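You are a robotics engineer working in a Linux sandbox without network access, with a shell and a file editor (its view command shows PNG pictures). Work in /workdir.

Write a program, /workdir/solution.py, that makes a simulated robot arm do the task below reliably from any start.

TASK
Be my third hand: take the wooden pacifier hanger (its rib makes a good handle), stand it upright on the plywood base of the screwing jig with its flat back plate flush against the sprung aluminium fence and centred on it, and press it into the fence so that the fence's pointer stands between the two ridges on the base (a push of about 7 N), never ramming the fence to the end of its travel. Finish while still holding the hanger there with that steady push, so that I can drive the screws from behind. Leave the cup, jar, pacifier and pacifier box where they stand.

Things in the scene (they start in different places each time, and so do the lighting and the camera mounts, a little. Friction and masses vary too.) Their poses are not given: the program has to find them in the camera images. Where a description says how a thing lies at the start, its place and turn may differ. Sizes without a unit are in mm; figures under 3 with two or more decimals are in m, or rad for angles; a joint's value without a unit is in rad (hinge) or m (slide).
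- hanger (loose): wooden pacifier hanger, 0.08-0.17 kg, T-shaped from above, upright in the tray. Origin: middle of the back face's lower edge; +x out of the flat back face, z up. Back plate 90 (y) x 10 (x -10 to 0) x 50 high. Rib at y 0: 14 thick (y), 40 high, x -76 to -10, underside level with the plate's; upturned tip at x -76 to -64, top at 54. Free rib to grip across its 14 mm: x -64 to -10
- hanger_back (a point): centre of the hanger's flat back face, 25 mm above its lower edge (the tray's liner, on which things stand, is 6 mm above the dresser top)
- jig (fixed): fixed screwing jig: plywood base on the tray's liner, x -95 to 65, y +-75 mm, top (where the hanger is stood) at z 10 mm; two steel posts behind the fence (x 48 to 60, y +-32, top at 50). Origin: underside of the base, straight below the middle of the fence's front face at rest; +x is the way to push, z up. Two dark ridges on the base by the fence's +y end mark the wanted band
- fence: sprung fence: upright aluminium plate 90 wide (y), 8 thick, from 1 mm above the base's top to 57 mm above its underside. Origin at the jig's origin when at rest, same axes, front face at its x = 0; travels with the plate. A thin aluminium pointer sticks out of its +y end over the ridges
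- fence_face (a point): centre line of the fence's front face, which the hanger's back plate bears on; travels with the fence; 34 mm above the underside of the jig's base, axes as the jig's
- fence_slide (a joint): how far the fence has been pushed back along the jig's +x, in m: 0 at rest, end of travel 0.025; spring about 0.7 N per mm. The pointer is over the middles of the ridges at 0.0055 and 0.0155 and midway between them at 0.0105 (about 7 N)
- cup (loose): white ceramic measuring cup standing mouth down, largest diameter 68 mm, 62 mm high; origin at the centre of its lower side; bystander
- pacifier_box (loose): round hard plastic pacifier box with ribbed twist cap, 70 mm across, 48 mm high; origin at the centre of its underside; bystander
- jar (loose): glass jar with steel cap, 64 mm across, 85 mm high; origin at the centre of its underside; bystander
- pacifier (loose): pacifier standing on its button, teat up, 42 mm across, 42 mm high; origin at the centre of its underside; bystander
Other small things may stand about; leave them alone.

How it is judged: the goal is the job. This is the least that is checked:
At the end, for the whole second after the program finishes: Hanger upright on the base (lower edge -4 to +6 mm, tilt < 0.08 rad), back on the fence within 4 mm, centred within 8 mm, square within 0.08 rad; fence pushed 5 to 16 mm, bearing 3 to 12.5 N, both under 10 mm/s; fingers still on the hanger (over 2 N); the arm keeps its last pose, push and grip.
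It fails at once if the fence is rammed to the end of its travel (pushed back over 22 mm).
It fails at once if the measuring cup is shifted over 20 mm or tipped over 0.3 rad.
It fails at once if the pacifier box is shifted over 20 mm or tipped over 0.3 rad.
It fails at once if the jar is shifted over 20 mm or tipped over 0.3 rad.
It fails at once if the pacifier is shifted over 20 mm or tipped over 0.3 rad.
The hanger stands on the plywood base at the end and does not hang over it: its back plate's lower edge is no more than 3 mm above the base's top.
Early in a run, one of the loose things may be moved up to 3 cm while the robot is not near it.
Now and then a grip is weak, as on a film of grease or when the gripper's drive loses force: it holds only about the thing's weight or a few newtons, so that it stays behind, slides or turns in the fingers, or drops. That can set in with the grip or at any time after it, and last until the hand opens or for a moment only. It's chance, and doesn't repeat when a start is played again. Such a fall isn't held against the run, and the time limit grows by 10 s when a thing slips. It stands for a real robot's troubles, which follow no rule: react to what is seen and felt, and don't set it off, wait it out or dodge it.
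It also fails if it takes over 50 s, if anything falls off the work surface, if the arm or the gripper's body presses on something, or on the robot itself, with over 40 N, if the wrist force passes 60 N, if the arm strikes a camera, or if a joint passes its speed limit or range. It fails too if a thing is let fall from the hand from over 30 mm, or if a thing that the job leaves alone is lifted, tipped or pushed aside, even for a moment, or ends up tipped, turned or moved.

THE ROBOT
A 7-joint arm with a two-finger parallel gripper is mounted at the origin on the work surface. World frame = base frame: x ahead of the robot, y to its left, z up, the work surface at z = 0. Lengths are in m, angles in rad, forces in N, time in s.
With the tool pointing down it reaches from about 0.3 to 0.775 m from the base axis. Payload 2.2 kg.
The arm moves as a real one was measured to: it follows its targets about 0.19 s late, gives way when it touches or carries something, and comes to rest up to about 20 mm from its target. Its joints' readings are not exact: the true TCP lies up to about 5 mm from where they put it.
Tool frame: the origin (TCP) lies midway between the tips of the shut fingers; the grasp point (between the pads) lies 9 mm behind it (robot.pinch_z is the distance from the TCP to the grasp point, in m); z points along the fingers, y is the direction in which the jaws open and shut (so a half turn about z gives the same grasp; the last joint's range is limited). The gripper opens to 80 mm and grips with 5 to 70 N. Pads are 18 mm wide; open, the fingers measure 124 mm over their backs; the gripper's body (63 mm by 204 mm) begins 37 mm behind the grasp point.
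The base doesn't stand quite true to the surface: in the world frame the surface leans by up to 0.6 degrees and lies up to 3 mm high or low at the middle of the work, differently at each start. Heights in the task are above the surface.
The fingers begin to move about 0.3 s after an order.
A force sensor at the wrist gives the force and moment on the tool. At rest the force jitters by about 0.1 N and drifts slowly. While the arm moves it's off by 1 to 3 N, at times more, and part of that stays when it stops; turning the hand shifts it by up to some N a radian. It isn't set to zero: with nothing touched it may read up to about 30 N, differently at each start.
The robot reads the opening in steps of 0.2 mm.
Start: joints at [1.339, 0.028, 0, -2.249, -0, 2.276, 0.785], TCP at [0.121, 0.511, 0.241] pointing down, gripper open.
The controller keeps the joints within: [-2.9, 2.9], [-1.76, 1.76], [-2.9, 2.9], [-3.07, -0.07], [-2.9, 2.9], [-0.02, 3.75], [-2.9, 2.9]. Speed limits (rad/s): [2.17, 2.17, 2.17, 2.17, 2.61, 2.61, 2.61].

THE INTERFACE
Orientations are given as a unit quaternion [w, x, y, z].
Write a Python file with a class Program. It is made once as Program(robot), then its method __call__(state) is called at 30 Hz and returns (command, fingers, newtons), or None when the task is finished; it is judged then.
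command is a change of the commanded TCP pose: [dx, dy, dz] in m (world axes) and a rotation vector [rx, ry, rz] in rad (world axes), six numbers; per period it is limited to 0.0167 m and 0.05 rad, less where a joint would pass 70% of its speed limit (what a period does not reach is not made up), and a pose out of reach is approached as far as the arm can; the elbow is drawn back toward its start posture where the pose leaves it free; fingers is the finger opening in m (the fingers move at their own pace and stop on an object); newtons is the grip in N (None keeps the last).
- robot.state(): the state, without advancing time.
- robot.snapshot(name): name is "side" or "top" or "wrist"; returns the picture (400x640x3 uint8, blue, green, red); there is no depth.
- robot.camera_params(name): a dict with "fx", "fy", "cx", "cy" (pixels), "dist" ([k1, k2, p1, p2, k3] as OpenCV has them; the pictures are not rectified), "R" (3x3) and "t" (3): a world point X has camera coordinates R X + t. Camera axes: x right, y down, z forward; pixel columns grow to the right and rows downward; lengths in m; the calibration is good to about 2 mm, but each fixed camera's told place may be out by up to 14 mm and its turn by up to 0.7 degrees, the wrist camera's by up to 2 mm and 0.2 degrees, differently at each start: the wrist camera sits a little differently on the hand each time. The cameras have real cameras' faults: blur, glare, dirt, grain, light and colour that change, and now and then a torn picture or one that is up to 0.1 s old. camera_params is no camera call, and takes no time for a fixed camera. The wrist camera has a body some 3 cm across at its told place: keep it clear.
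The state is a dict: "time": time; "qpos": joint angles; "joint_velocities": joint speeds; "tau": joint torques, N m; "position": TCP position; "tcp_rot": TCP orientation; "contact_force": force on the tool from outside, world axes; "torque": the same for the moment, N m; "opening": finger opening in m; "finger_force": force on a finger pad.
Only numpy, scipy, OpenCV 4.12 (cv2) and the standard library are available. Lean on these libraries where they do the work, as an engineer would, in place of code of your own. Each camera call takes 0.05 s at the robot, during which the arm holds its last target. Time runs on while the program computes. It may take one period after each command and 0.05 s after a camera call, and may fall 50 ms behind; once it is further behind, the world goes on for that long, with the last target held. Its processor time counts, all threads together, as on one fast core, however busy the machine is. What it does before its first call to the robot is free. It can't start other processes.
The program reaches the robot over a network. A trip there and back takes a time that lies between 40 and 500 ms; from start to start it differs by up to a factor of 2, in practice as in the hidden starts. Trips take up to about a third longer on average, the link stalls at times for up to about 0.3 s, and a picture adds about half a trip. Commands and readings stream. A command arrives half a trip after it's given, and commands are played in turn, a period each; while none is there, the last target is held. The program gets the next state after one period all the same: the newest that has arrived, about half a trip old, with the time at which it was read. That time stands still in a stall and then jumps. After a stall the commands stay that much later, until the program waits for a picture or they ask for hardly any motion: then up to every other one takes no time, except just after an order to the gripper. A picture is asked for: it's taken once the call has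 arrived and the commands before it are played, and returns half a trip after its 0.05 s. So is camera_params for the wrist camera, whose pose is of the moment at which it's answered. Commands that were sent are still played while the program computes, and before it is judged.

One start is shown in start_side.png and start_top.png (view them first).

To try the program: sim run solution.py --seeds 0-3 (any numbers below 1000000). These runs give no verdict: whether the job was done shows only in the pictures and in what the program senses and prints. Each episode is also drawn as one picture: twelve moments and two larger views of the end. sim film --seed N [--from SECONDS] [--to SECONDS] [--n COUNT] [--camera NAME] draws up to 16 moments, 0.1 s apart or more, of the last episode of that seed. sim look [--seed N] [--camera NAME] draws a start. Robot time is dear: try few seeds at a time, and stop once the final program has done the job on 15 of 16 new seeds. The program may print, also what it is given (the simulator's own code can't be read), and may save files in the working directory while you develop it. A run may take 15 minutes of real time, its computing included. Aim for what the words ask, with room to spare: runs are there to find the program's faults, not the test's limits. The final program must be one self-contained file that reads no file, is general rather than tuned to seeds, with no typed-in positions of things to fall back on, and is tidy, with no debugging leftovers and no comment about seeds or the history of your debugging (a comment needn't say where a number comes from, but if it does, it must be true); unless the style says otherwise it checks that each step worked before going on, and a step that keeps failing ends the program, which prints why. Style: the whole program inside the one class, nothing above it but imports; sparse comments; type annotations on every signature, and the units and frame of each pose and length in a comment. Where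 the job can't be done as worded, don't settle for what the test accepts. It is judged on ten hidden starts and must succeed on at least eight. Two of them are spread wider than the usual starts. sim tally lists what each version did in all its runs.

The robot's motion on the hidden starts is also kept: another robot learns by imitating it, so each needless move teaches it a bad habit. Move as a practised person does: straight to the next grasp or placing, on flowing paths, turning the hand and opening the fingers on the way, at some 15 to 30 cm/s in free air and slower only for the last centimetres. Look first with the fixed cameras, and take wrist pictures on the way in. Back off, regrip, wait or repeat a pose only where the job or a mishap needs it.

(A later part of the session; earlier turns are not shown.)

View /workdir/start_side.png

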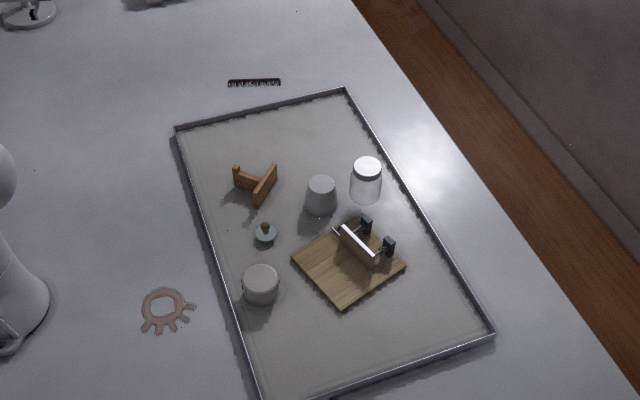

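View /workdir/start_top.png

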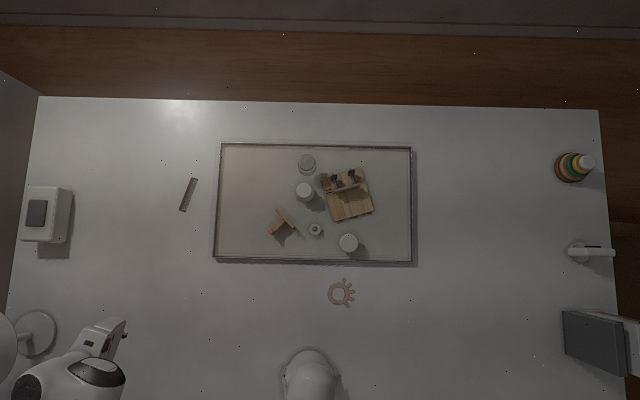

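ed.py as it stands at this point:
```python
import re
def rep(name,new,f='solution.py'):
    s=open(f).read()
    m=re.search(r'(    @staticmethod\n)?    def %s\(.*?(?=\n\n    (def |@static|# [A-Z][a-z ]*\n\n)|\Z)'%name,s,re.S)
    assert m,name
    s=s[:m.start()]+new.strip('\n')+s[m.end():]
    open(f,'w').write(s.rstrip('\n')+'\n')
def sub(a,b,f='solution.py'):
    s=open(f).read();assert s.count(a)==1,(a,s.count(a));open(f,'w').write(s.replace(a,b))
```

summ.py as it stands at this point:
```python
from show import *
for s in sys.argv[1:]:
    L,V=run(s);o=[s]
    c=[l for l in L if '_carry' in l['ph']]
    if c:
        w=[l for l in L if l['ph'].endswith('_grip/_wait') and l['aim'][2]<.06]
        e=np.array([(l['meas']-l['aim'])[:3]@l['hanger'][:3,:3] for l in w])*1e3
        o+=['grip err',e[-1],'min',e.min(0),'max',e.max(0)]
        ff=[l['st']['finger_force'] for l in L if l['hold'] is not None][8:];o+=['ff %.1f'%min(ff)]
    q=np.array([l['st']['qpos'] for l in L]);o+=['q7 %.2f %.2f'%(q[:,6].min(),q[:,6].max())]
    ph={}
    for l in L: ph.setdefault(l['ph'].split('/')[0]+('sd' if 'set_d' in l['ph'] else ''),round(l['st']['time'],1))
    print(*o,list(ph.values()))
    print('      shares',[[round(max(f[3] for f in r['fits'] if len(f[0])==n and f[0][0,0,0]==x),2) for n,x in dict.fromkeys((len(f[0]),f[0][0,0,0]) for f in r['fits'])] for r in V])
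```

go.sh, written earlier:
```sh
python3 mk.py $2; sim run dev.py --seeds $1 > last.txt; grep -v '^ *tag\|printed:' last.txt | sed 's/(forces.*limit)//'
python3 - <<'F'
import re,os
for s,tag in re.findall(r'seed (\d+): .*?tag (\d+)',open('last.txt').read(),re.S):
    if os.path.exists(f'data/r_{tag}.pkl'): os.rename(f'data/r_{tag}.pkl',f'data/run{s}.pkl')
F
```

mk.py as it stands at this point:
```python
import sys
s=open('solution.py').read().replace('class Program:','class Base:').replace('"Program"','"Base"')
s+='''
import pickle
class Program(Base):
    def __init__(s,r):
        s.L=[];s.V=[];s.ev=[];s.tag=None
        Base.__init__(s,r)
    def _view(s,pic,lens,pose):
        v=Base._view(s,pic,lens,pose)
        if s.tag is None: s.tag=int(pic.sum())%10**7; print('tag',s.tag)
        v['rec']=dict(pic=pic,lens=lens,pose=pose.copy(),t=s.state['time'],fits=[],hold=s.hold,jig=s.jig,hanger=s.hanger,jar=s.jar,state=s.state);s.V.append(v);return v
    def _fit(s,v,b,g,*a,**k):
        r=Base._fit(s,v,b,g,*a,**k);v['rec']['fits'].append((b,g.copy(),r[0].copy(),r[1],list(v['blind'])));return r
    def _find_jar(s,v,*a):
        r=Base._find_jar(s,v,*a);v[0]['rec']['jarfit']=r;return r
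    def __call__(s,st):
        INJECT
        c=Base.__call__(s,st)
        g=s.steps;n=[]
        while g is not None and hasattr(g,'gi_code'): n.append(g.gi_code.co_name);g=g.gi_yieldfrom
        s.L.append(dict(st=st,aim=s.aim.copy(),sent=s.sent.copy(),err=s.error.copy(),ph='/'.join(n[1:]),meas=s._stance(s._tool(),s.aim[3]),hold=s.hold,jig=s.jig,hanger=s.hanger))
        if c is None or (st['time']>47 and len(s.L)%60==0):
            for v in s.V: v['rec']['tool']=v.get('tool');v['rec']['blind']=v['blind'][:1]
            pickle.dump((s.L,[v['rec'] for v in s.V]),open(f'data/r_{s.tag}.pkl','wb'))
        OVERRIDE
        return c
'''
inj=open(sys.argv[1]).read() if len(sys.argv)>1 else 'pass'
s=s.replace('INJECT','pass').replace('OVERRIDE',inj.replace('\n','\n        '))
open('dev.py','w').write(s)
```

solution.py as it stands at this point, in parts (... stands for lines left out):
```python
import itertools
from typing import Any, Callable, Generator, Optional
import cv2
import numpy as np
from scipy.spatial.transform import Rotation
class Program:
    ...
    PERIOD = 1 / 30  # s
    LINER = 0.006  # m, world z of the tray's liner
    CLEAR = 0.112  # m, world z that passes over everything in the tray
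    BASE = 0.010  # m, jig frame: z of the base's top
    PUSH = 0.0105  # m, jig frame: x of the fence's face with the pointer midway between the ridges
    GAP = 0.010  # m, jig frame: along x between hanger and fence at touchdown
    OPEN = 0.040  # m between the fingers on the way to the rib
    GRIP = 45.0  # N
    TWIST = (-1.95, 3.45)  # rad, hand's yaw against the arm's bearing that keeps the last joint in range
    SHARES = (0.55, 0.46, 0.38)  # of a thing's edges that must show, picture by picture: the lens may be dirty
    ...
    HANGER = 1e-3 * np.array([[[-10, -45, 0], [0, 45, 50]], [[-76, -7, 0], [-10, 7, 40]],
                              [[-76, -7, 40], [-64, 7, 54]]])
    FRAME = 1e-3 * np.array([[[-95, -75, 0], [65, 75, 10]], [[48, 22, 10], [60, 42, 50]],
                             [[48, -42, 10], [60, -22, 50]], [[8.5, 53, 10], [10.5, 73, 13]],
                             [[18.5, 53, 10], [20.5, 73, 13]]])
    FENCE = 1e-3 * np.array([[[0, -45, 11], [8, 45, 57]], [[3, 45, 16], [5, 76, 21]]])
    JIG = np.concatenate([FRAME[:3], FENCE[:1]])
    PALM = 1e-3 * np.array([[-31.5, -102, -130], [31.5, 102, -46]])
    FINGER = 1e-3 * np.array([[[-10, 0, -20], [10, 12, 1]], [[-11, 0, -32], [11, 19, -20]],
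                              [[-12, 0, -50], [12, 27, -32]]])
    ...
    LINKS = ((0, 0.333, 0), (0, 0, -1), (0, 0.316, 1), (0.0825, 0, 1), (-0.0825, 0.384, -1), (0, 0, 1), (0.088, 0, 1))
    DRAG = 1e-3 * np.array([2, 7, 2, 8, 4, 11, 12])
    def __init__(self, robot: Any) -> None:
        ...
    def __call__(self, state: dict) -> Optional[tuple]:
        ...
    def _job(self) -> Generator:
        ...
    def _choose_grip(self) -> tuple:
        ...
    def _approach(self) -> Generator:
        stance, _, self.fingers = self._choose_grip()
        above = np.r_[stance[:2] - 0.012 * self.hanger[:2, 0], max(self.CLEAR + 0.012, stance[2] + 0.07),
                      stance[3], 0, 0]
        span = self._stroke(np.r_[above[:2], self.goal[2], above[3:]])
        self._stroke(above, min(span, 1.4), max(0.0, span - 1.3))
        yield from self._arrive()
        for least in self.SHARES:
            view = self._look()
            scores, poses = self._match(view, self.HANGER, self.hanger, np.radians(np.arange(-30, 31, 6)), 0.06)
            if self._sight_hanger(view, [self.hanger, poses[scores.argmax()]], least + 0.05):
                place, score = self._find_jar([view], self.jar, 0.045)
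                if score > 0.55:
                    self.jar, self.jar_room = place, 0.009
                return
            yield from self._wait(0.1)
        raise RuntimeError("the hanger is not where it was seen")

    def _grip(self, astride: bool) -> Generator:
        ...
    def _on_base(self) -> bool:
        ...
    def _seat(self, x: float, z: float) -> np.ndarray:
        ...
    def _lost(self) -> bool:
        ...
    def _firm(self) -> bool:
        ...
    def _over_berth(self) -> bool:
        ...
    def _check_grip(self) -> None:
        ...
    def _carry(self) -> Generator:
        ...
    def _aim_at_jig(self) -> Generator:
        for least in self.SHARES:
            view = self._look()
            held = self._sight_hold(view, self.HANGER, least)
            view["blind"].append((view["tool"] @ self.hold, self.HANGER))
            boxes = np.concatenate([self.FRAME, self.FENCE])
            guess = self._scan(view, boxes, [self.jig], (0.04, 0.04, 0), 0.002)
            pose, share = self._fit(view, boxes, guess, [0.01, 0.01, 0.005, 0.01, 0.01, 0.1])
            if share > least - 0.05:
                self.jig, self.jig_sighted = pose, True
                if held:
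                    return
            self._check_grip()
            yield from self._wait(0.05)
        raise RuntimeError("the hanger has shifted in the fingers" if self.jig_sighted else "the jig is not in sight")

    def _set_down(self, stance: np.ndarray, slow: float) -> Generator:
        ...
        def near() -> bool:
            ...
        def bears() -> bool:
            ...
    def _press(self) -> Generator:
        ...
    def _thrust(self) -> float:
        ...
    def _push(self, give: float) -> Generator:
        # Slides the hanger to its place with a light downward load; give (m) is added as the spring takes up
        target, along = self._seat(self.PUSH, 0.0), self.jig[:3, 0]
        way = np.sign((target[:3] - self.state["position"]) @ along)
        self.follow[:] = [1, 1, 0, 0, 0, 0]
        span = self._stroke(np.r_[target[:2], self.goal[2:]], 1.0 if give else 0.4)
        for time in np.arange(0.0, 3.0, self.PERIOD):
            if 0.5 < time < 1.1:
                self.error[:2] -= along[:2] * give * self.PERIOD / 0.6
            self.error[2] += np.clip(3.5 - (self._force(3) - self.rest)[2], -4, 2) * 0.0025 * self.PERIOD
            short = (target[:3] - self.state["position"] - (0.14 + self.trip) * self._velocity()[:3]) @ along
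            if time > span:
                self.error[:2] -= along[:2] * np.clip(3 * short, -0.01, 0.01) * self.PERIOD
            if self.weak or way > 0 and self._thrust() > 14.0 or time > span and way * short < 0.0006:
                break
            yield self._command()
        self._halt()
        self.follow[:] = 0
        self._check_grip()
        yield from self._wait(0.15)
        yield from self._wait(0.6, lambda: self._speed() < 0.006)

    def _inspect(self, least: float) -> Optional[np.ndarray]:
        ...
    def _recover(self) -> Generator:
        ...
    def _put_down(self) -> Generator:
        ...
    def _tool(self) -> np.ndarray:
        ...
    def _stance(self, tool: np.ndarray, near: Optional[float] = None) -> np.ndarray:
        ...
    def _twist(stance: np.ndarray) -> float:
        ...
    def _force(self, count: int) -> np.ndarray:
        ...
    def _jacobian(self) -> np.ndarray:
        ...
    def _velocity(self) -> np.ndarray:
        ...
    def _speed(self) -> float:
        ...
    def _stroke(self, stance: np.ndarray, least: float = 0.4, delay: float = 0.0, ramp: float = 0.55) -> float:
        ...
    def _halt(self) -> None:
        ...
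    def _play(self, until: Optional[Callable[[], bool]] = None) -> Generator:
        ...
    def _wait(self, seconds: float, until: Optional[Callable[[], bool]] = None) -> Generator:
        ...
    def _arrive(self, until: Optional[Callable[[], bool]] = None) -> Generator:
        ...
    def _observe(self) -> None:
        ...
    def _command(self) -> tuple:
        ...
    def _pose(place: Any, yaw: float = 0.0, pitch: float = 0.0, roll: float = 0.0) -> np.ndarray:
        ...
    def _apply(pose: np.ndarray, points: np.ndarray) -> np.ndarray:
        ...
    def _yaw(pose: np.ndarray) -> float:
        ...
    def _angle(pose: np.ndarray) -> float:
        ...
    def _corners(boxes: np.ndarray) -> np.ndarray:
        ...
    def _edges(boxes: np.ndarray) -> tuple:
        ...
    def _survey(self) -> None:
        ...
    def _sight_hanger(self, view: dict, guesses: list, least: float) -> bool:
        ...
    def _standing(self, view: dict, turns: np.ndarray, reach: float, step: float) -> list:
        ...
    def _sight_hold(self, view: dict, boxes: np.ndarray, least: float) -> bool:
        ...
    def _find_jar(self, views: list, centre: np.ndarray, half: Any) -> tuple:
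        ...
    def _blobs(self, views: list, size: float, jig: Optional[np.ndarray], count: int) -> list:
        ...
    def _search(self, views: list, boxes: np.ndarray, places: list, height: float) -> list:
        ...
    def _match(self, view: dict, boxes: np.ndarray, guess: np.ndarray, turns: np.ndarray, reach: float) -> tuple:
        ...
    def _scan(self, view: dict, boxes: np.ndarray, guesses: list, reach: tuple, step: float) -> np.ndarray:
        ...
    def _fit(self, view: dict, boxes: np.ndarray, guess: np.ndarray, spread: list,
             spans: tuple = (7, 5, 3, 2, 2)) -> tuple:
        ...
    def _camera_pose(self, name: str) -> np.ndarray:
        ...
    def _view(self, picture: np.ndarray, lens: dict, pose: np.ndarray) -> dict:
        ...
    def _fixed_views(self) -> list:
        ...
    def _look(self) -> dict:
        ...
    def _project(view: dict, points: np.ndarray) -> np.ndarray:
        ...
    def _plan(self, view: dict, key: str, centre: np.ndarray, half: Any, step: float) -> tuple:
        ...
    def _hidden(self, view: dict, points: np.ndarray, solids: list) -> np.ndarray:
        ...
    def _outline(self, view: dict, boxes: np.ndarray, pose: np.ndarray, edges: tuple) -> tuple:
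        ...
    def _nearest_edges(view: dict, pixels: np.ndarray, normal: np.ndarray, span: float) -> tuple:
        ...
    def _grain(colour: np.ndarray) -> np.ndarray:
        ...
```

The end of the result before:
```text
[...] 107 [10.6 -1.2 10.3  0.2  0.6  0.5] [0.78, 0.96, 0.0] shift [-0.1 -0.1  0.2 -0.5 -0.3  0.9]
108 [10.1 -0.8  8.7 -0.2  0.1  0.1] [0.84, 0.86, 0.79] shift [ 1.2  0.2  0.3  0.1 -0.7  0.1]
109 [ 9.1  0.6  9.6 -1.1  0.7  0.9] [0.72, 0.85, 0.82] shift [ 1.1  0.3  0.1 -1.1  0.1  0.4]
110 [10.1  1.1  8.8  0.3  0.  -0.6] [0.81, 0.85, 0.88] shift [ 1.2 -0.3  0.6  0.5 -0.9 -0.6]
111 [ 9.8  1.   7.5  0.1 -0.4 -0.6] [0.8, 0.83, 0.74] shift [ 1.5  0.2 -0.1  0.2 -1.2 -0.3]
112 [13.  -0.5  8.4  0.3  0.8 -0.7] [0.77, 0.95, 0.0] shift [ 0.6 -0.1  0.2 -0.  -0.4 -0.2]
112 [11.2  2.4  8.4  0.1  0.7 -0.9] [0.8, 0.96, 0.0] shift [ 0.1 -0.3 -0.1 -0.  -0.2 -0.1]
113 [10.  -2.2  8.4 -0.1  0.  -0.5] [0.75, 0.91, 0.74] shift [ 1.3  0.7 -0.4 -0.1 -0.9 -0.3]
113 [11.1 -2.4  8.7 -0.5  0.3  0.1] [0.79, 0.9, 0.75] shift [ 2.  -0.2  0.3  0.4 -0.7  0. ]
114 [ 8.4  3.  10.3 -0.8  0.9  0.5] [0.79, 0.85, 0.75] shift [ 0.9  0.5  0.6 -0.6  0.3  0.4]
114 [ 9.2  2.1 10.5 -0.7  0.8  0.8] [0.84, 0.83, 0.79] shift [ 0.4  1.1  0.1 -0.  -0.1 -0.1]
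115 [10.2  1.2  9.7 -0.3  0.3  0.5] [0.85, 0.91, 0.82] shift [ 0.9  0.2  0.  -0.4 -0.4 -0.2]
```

```bash
cd /workdir; python3 - <<'E'
from ed import *
sub("(0.14 + self.trip) * self._velocity()","(0.2 + self.trip) * self._velocity()")
sub("(0.04, 0.04, 0), 0.002","(0.046, 0.046, 0), 0.002")
sub("np.arange(-30, 31, 6)), 0.06)","np.arange(-30, 31, 6)), 0.075)")
sub("self.jar, 0.045)","self.jar, 0.056)")
E
bash go.sh 2,13,14 | grep -v '^3 run'
mkinj(){ cat > inj_$1.txt <<E
ph=s.L[-1]['ph']
if not hasattr(s,'t0') and '$2' in ph: s.t0=st['time']+$3
if hasattr(s,'t0') and st['time']>s.t0 and c is not None and not hasattr(s,'over'):
    if c[1]>0.02: s.over=1
    elif '$4'=='weak': c=(c[0],c[1],5.0)
    elif st['time']<s.t0+0.2: c=(c[0],0.022,c[2])
E
}
mkinj g _carry 1.1 drop
for p in f:8 g:10 c:16 e:21 b:12; do bash go.sh ${p#*:} inj_${p%:*}.txt | grep -v '^1 run'; done; python3 summ.py 2 13 14
```

```text
seed 2: ran (15.42 s, 0.39 s of it while the program computed)
  peaks : {'wrist_N': 9.43, 'joint_speed': 0.42}
    Holding: fence pushed back 11.6 mm, -2.4 mm off centre
seed 13: ran (14.44 s, 0.42 s of it while the program computed)
  peaks : {'wrist_N': 9.79, 'joint_speed': 0.32}
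    Holding: fence pushed back 11.0 mm, 0.4 mm off centre
seed 14: ran (15.93 s, 0.41 s of it while the program computed)
  peaks : {'wrist_N': 9.78, 'joint_speed': 0.57}
    Holding: fence pushed back 10.6 mm, 0.8 mm off centre
seed 2 drawn, picture: /workdir/pics/film_81_2.png
seed 13 drawn, picture: /workdir/pics/film_81_13.png
seed 14 drawn, picture: /workdir/pics/film_81_14.png
seed 8: ran (22.26 s, 1.94 s of it while the program computed)
  peaks : {'wrist_N': 8.7, 'joint_speed': 0.55}
    9.4 s: the hanger slipped out of the fingers
    14.9 s: the hand met something on its way to the rib
    19.2 s: the hand met something on its way to the rib
    Giving up: there is no room for the fingers beside the rib
seed 8 drawn, picture: /workdir/pics/film_82_8.png
seed 10: ran (27.47 s, 0.64 s of it while the program computed)
  peaks : {'wrist_N': 10.88, 'joint_speed': 0.57}
    9.2 s: the hanger slipped out of the fingers
    15.6 s: the grip went weak
    Holding: fence pushed back 11.6 mm, -0.2 mm off centre
seed 10 drawn, picture: /workdir/pics/film_83_10.png
seed 16: ran (22.97 s, 0.54 s of it while the program computed)
  peaks : {'wrist_N': 10.72, 'joint_speed': 0.53}
    12.3 s: the grip went weak
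    16.1 s: the grip went weak
    Holding: fence pushed back 11.0 mm, -0.1 mm off centre
seed 16 drawn, picture: /workdir/pics/film_84_16.png
seed 21: ran (20.35 s, 0.86 s of it while the program computed)
  peaks : {'wrist_N': 7.4, 'joint_speed': 0.39}
    10.4 s: the hanger slipped out of the fingers
    Holding: fence pushed back 11.4 mm, -3.3 mm off centre
seed 21 drawn, picture: /workdir/pics/film_85_21.png
seed 12: ran (19.28 s, 0.59 s of it while the program computed)
  peaks : {'wrist_N': 11.43, 'joint_speed': 0.52}
    9.9 s: the grip went weak
    Holding: fence pushed back 10.6 mm, 0.5 mm off centre
seed 12 drawn, picture: /workdir/pics/film_86_12.png
2 grip err [-0.5  1.4 -0.9] min [-0.8 -5.5 -3.4] max [ 3.8  1.5 -0.7] ff 45.0 q7 -1.94 0.79 [0.0, 4.3, 6.8, 9.8, 11.9, 14.1]
      shares [[0.94, 0.86], [0.9, 0.94], [0.8], [0.89, 0.73], [0.78, 0.94, 0.0]]
13 grip err [-0.3 -0.3  0.5] min [-4.6 -0.3  0.5] max [0.4 2.4 4.3] ff 44.9 q7 0.35 0.79 [0.1, 3.7, 5.9, 8.4, 10.6, 13.1]
      shares [[0.9, 0.91], [0.81, 0.88], [0.96], [1.0, 0.79], [0.83, 0.87, 0.82]]
14 grip err [-3.1  1.5 -1.5] min [-3.1 -3.  -5.6] max [ 1.4  1.5 -1.5] ff 44.8 q7 -2.71 0.79 [0.0, 3.9, 6.1, 10.3, 12.4, 14.6]
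      shares [[0.94, 0.83], [0.73, 0.92], [0.91], [0.77, 0.75], [0.8, 0.79, 0.8]]
```

```bash
cd /workdir; for a in "10 15.0 16.6" "16 15.4 17"; do python3 show.py log $a 2 | awk '{print $1,$(NF-1),$NF}' | tr '\n' ';'; echo; done; sim film --seed 2 --from 4.5 --to 8 --n 8 --camera side;  sim film --seed 14 --from 5 --to 7 --n 8 --camera wrist
```

View /workdir/pics/film_81_2.png

View /workdir/pics/film_83_10.png

```text
15.01 39.9 0.0;15.07 39.9 0.0;15.14 36.6 0.0;15.21 30.8 0.0;15.28 24.4 0.0;15.34 17.7 0.0;15.41 13.9 45.0;15.47 13.9 45.0;15.53 13.9 45.0;15.61 13.9 19.0;15.68 13.9 5.2;15.74 13.9 4.8;15.81 13.9 4.8;15.88 13.9 4.8;15.94 13.9 4.8;16.00 13.9 4.8;16.07 13.9 4.8;16.13 13.9 4.8;16.21 13.9 4.8;16.27 13.9 4.8;16.34 13.9 4.8;16.38 13.9 4.8;16.48 13.9 4.8;16.54 13.9 4.8;16.60 13.9 4.8;
15.40 13.6 44.9;15.47 13.6 44.9;15.53 13.6 44.9;15.59 13.6 44.9;15.67 13.6 44.9;15.73 13.6 44.9;15.81 13.6 44.9;15.88 13.6 44.9;15.94 13.6 44.9;16.01 13.6 44.9;16.07 13.9 18.6;16.13 13.9 15.7;16.21 13.9 15.5;16.27 13.9 15.5;16.32 13.9 15.5;16.40 13.9 15.5;16.48 13.9 15.5;16.54 13.9 15.5;16.61 13.9 15.5;16.67 13.9 15.5;16.73 13.9 15.5;16.81 13.9 15.5;16.87 13.9 15.5;16.94 13.9 15.5;
picture: /workdir/pics/part_1_2.png
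picture: /workdir/pics/part_2_14.png
```

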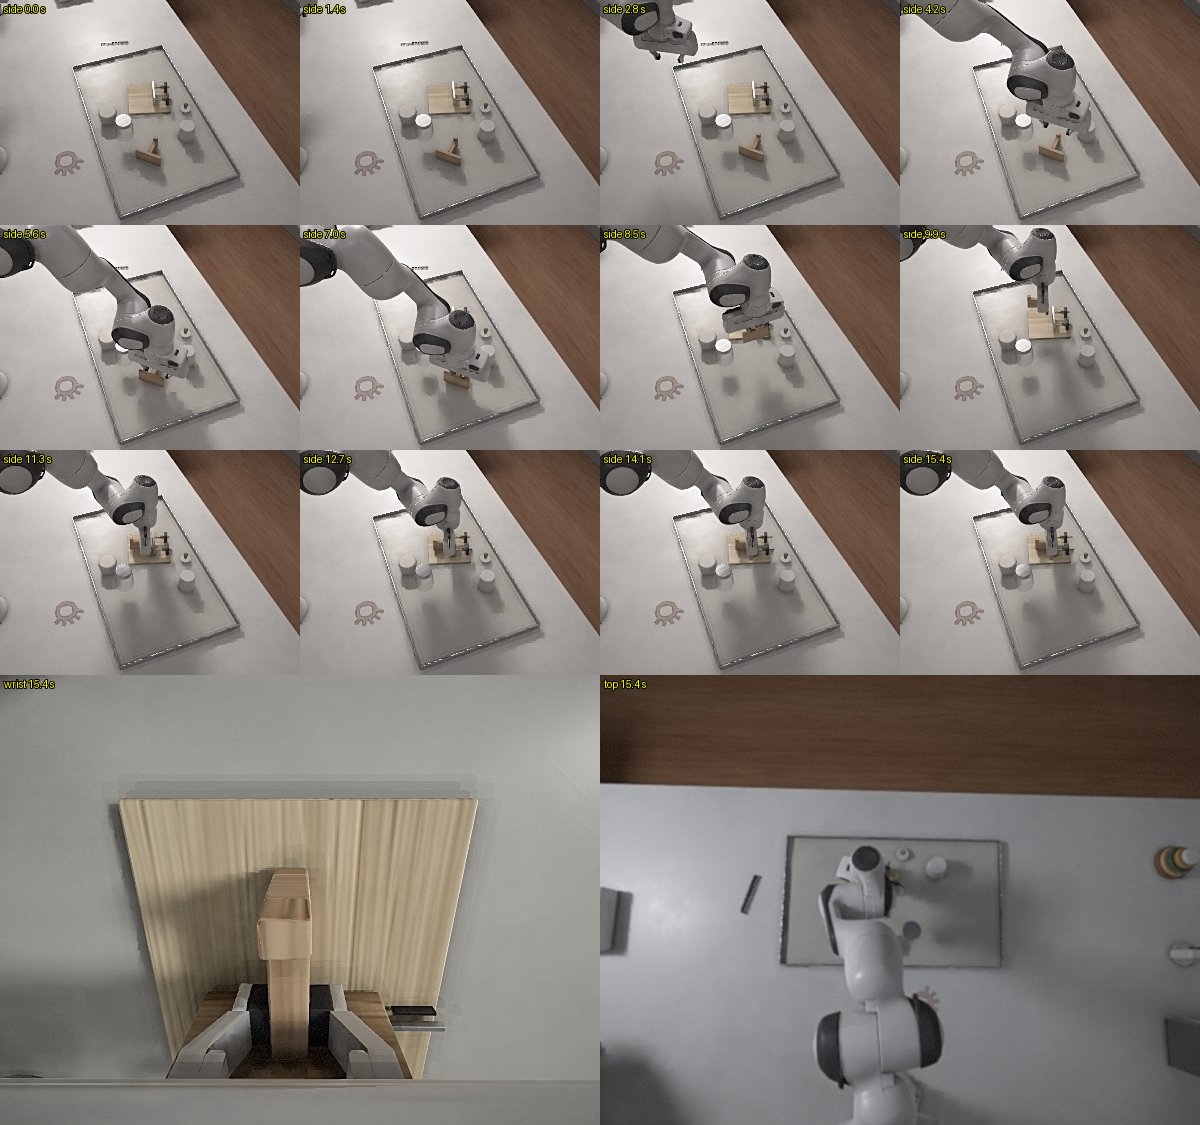

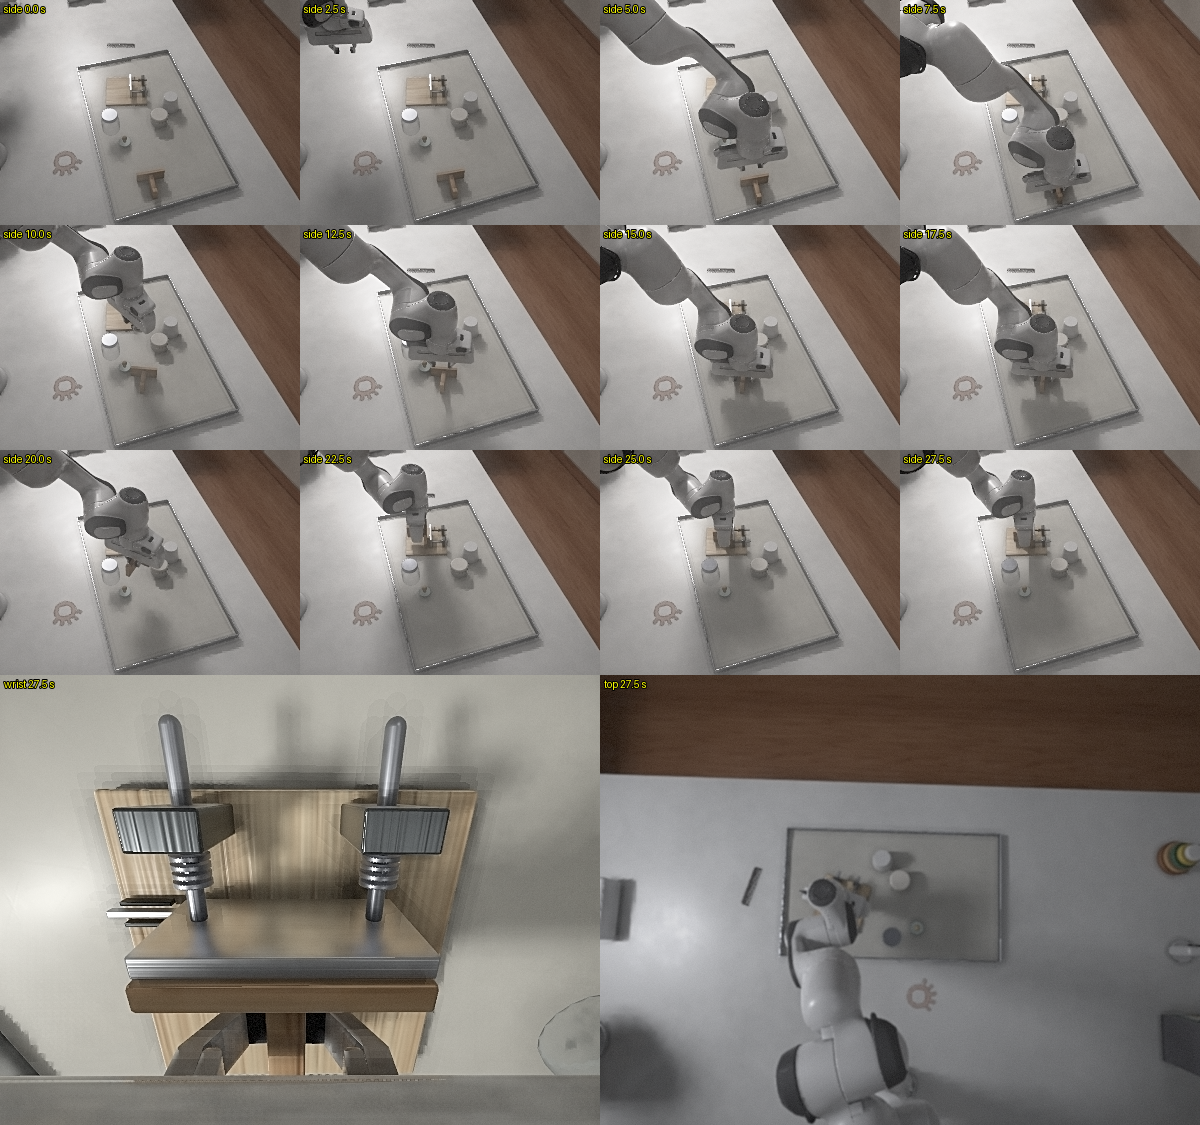

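```bash
cd /workdir; python3 - <<'E'
from ed import *
sub('''        self.follow[:] = [1, 1, 0, 0, 0, 0]
''','''        floor = self.state["position"][2] - 0.006
        self.follow[:] = [1, 1, 0, 0, 0, 0]
''')
sub('''            if self.weak or way > 0''','''            if self.state["position"][2] < floor:
                raise RuntimeError("the fingers slid down the rib")
            if self.weak or way > 0''')
E
sed -i "s/s=s.replace('INJECT','pass')/s=s.replace('INJECT','st=dict(st,finger_force=45.) if getattr(s,\"fake\",0) else st')/" mk.py
mk2(){ cat > inj_$1.txt <<E
ph=s.L[-1]['ph']
if not hasattr(s,'t0') and '$2' in ph: s.t0=st['time']+$3
if hasattr(s,'t0') and st['time']>s.t0 and c is not None and not hasattr(s,'over'):
    if c[1]>0.02: s.over=1;s.fake=0
    else: c=(c[0],0.0148,c[2]);s.fake=1
E
}
mk2 h _push 0.0; bash go.sh 9,16 inj_h.txt; python3 show.py 4 9 16
```

View /workdir/m.png

```text
seed 9: ran (24.21 s, 0.79 s of it while the program computed)
  peaks : {'wrist_N': 11.08, 'joint_speed': 0.33}
    6.1 s: the grip went weak
    10.8 s: the grip went weak
    17.7 s: the grip went weak
    Holding: fence pushed back 11.1 mm, -1.3 mm off centre
seed 16: ran (20.22 s, 0.55 s of it while the program computed)
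  peaks : {'wrist_N': 9.13, 'joint_speed': 0.53}
    13.2 s: the grip went weak
    Holding: fence pushed back 9.2 mm, -1.4 mm off centre
seed 9 drawn, picture: /workdir/pics/film_88_9.png
seed 16 drawn, picture: /workdir/pics/film_88_16.png
2 run
9 3.8 3 0.98 [630.7  63.7   1.5  13.7   0.9  -0. ] d [-2.9  0.1 -4.5  1.3  0.9 -0. ]
   jar [676.4  99.7  86.5] 0.6 [ 0.  -8.  -4.5]
9 7.4 3 0.68 [629.   63.4   2.1  13.5   1.7  -0.4] d [-5.  -3.4 -3.9 -0.4  1.7 -0.4]
9 10.8 3 0.98 [ 589.  -111.1   85.9   10.2    2.7   -0.2] d [ 0.2  0.1 -0.3  0.2  1.4  0. ]
9 10.8 7 0.81 [ 611.3 -115.1    3.6   11.8    0.1   -0.2] d [-0.8 -2.  -2.4  1.1  0.1 -0.2]
9 14.9 3 0.77 [ 592.9 -119.    12.5   11.3    0.    -0.3] d [-1.  -0.3 -1.1 -0.3  0.  -0.3]
9 17.5 5 0.75 [ 612.3 -115.1   13.3   11.7    1.5   -0.1] d [-0.7  0.8 -0.2  0.1  0.8 -0.5]
9 17.5 5 0.84 [ 610.7 -115.     3.5   11.8    0.1   -0.2] d [-0.6  0.2 -0.   0.  -0.   0. ]
9 17.5 2 0.76 [ 612.4 -114.1    3.5   11.8    0.1   -0.2] d [ 0.3  0.5  0.   0.   0.  -0. ]
9 19.3 3 0.82 [ 610.  -116.1   12.5   12.    -0.1   -0.3] d [-0.6  0.6 -1.1  0.9 -0.1 -0.3]
9 22.8 5 0.73 [ 620.8 -114.1   12.9   10.8    1.1    0.8] d [ 1.  -0.1  0.1 -1.3 -0.2  0.3]
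9 22.8 5 0.86 [ 610.8 -114.9    3.5   11.9    0.1   -0.2] d [ 0.1  0.1 -0.   0.1  0.   0. ]
9 22.8 2 0.72 [ 621.5 -112.1    3.4   11.8    0.1   -0.2] d [ 1.2  0.6 -0.1 -0.   0.  -0. ]
16 4.0 3 0.84 [ 569.4   33.7    6.4 -122.3   -1.2    0.6] d [ 0.4 -0.8  0.4  0.3 -1.2  0.6]
   jar [567.1  42.   91. ] 0.52 [52. 50.  0.]
16 9.7 3 0.93 [ 655.8 -225.6   93.6   -6.7   -0.6    0.9] d [-0.9 -0.7  0.6 -0.  -1.5  0.6]
16 9.7 7 0.70 [ 676.9 -226.3    8.5   -5.6   -0.1   -0. ] d [-1.2 -0.4  2.5  0.8 -0.1 -0. ]
16 13.1 5 0.81 [ 680.7 -227.8   17.5   -5.8    4.2   -0.8] d [-0.6 -0.2  0.3 -0.3  0.1 -0.1]
16 13.1 5 0.92 [ 675.3 -225.7    8.1   -5.7   -0.2    0. ] d [-1.7  0.5 -0.5 -0.1 -0.1  0. ]
16 13.1 2 0.00 [ 680.9 -226.2    8.1   -5.7   -0.2    0. ] d [-0. -0.  0.  0.  0. -0.]
16 14.8 3 0.85 [ 676.2 -226.9   19.4   -5.4   -0.7   -0.9] d [-0.3  0.1  1.4  0.4 -0.7 -0.9]
16 18.7 5 0.85 [ 684.2 -227.9   19.7   -5.5    0.6    0.4] d [ 0.1 -0.9  0.2 -0.1 -0.8  0.1]
16 18.7 5 0.95 [ 675.3 -225.6    7.8   -5.7   -0.2    0. ] d [-0.   0.1 -0.2  0.  -0.   0. ]
16 18.7 2 0.00 [ 684.4 -226.5    7.9   -5.7   -0.2    0. ] d [ 0. -0.  0. -0. -0.  0.]
```

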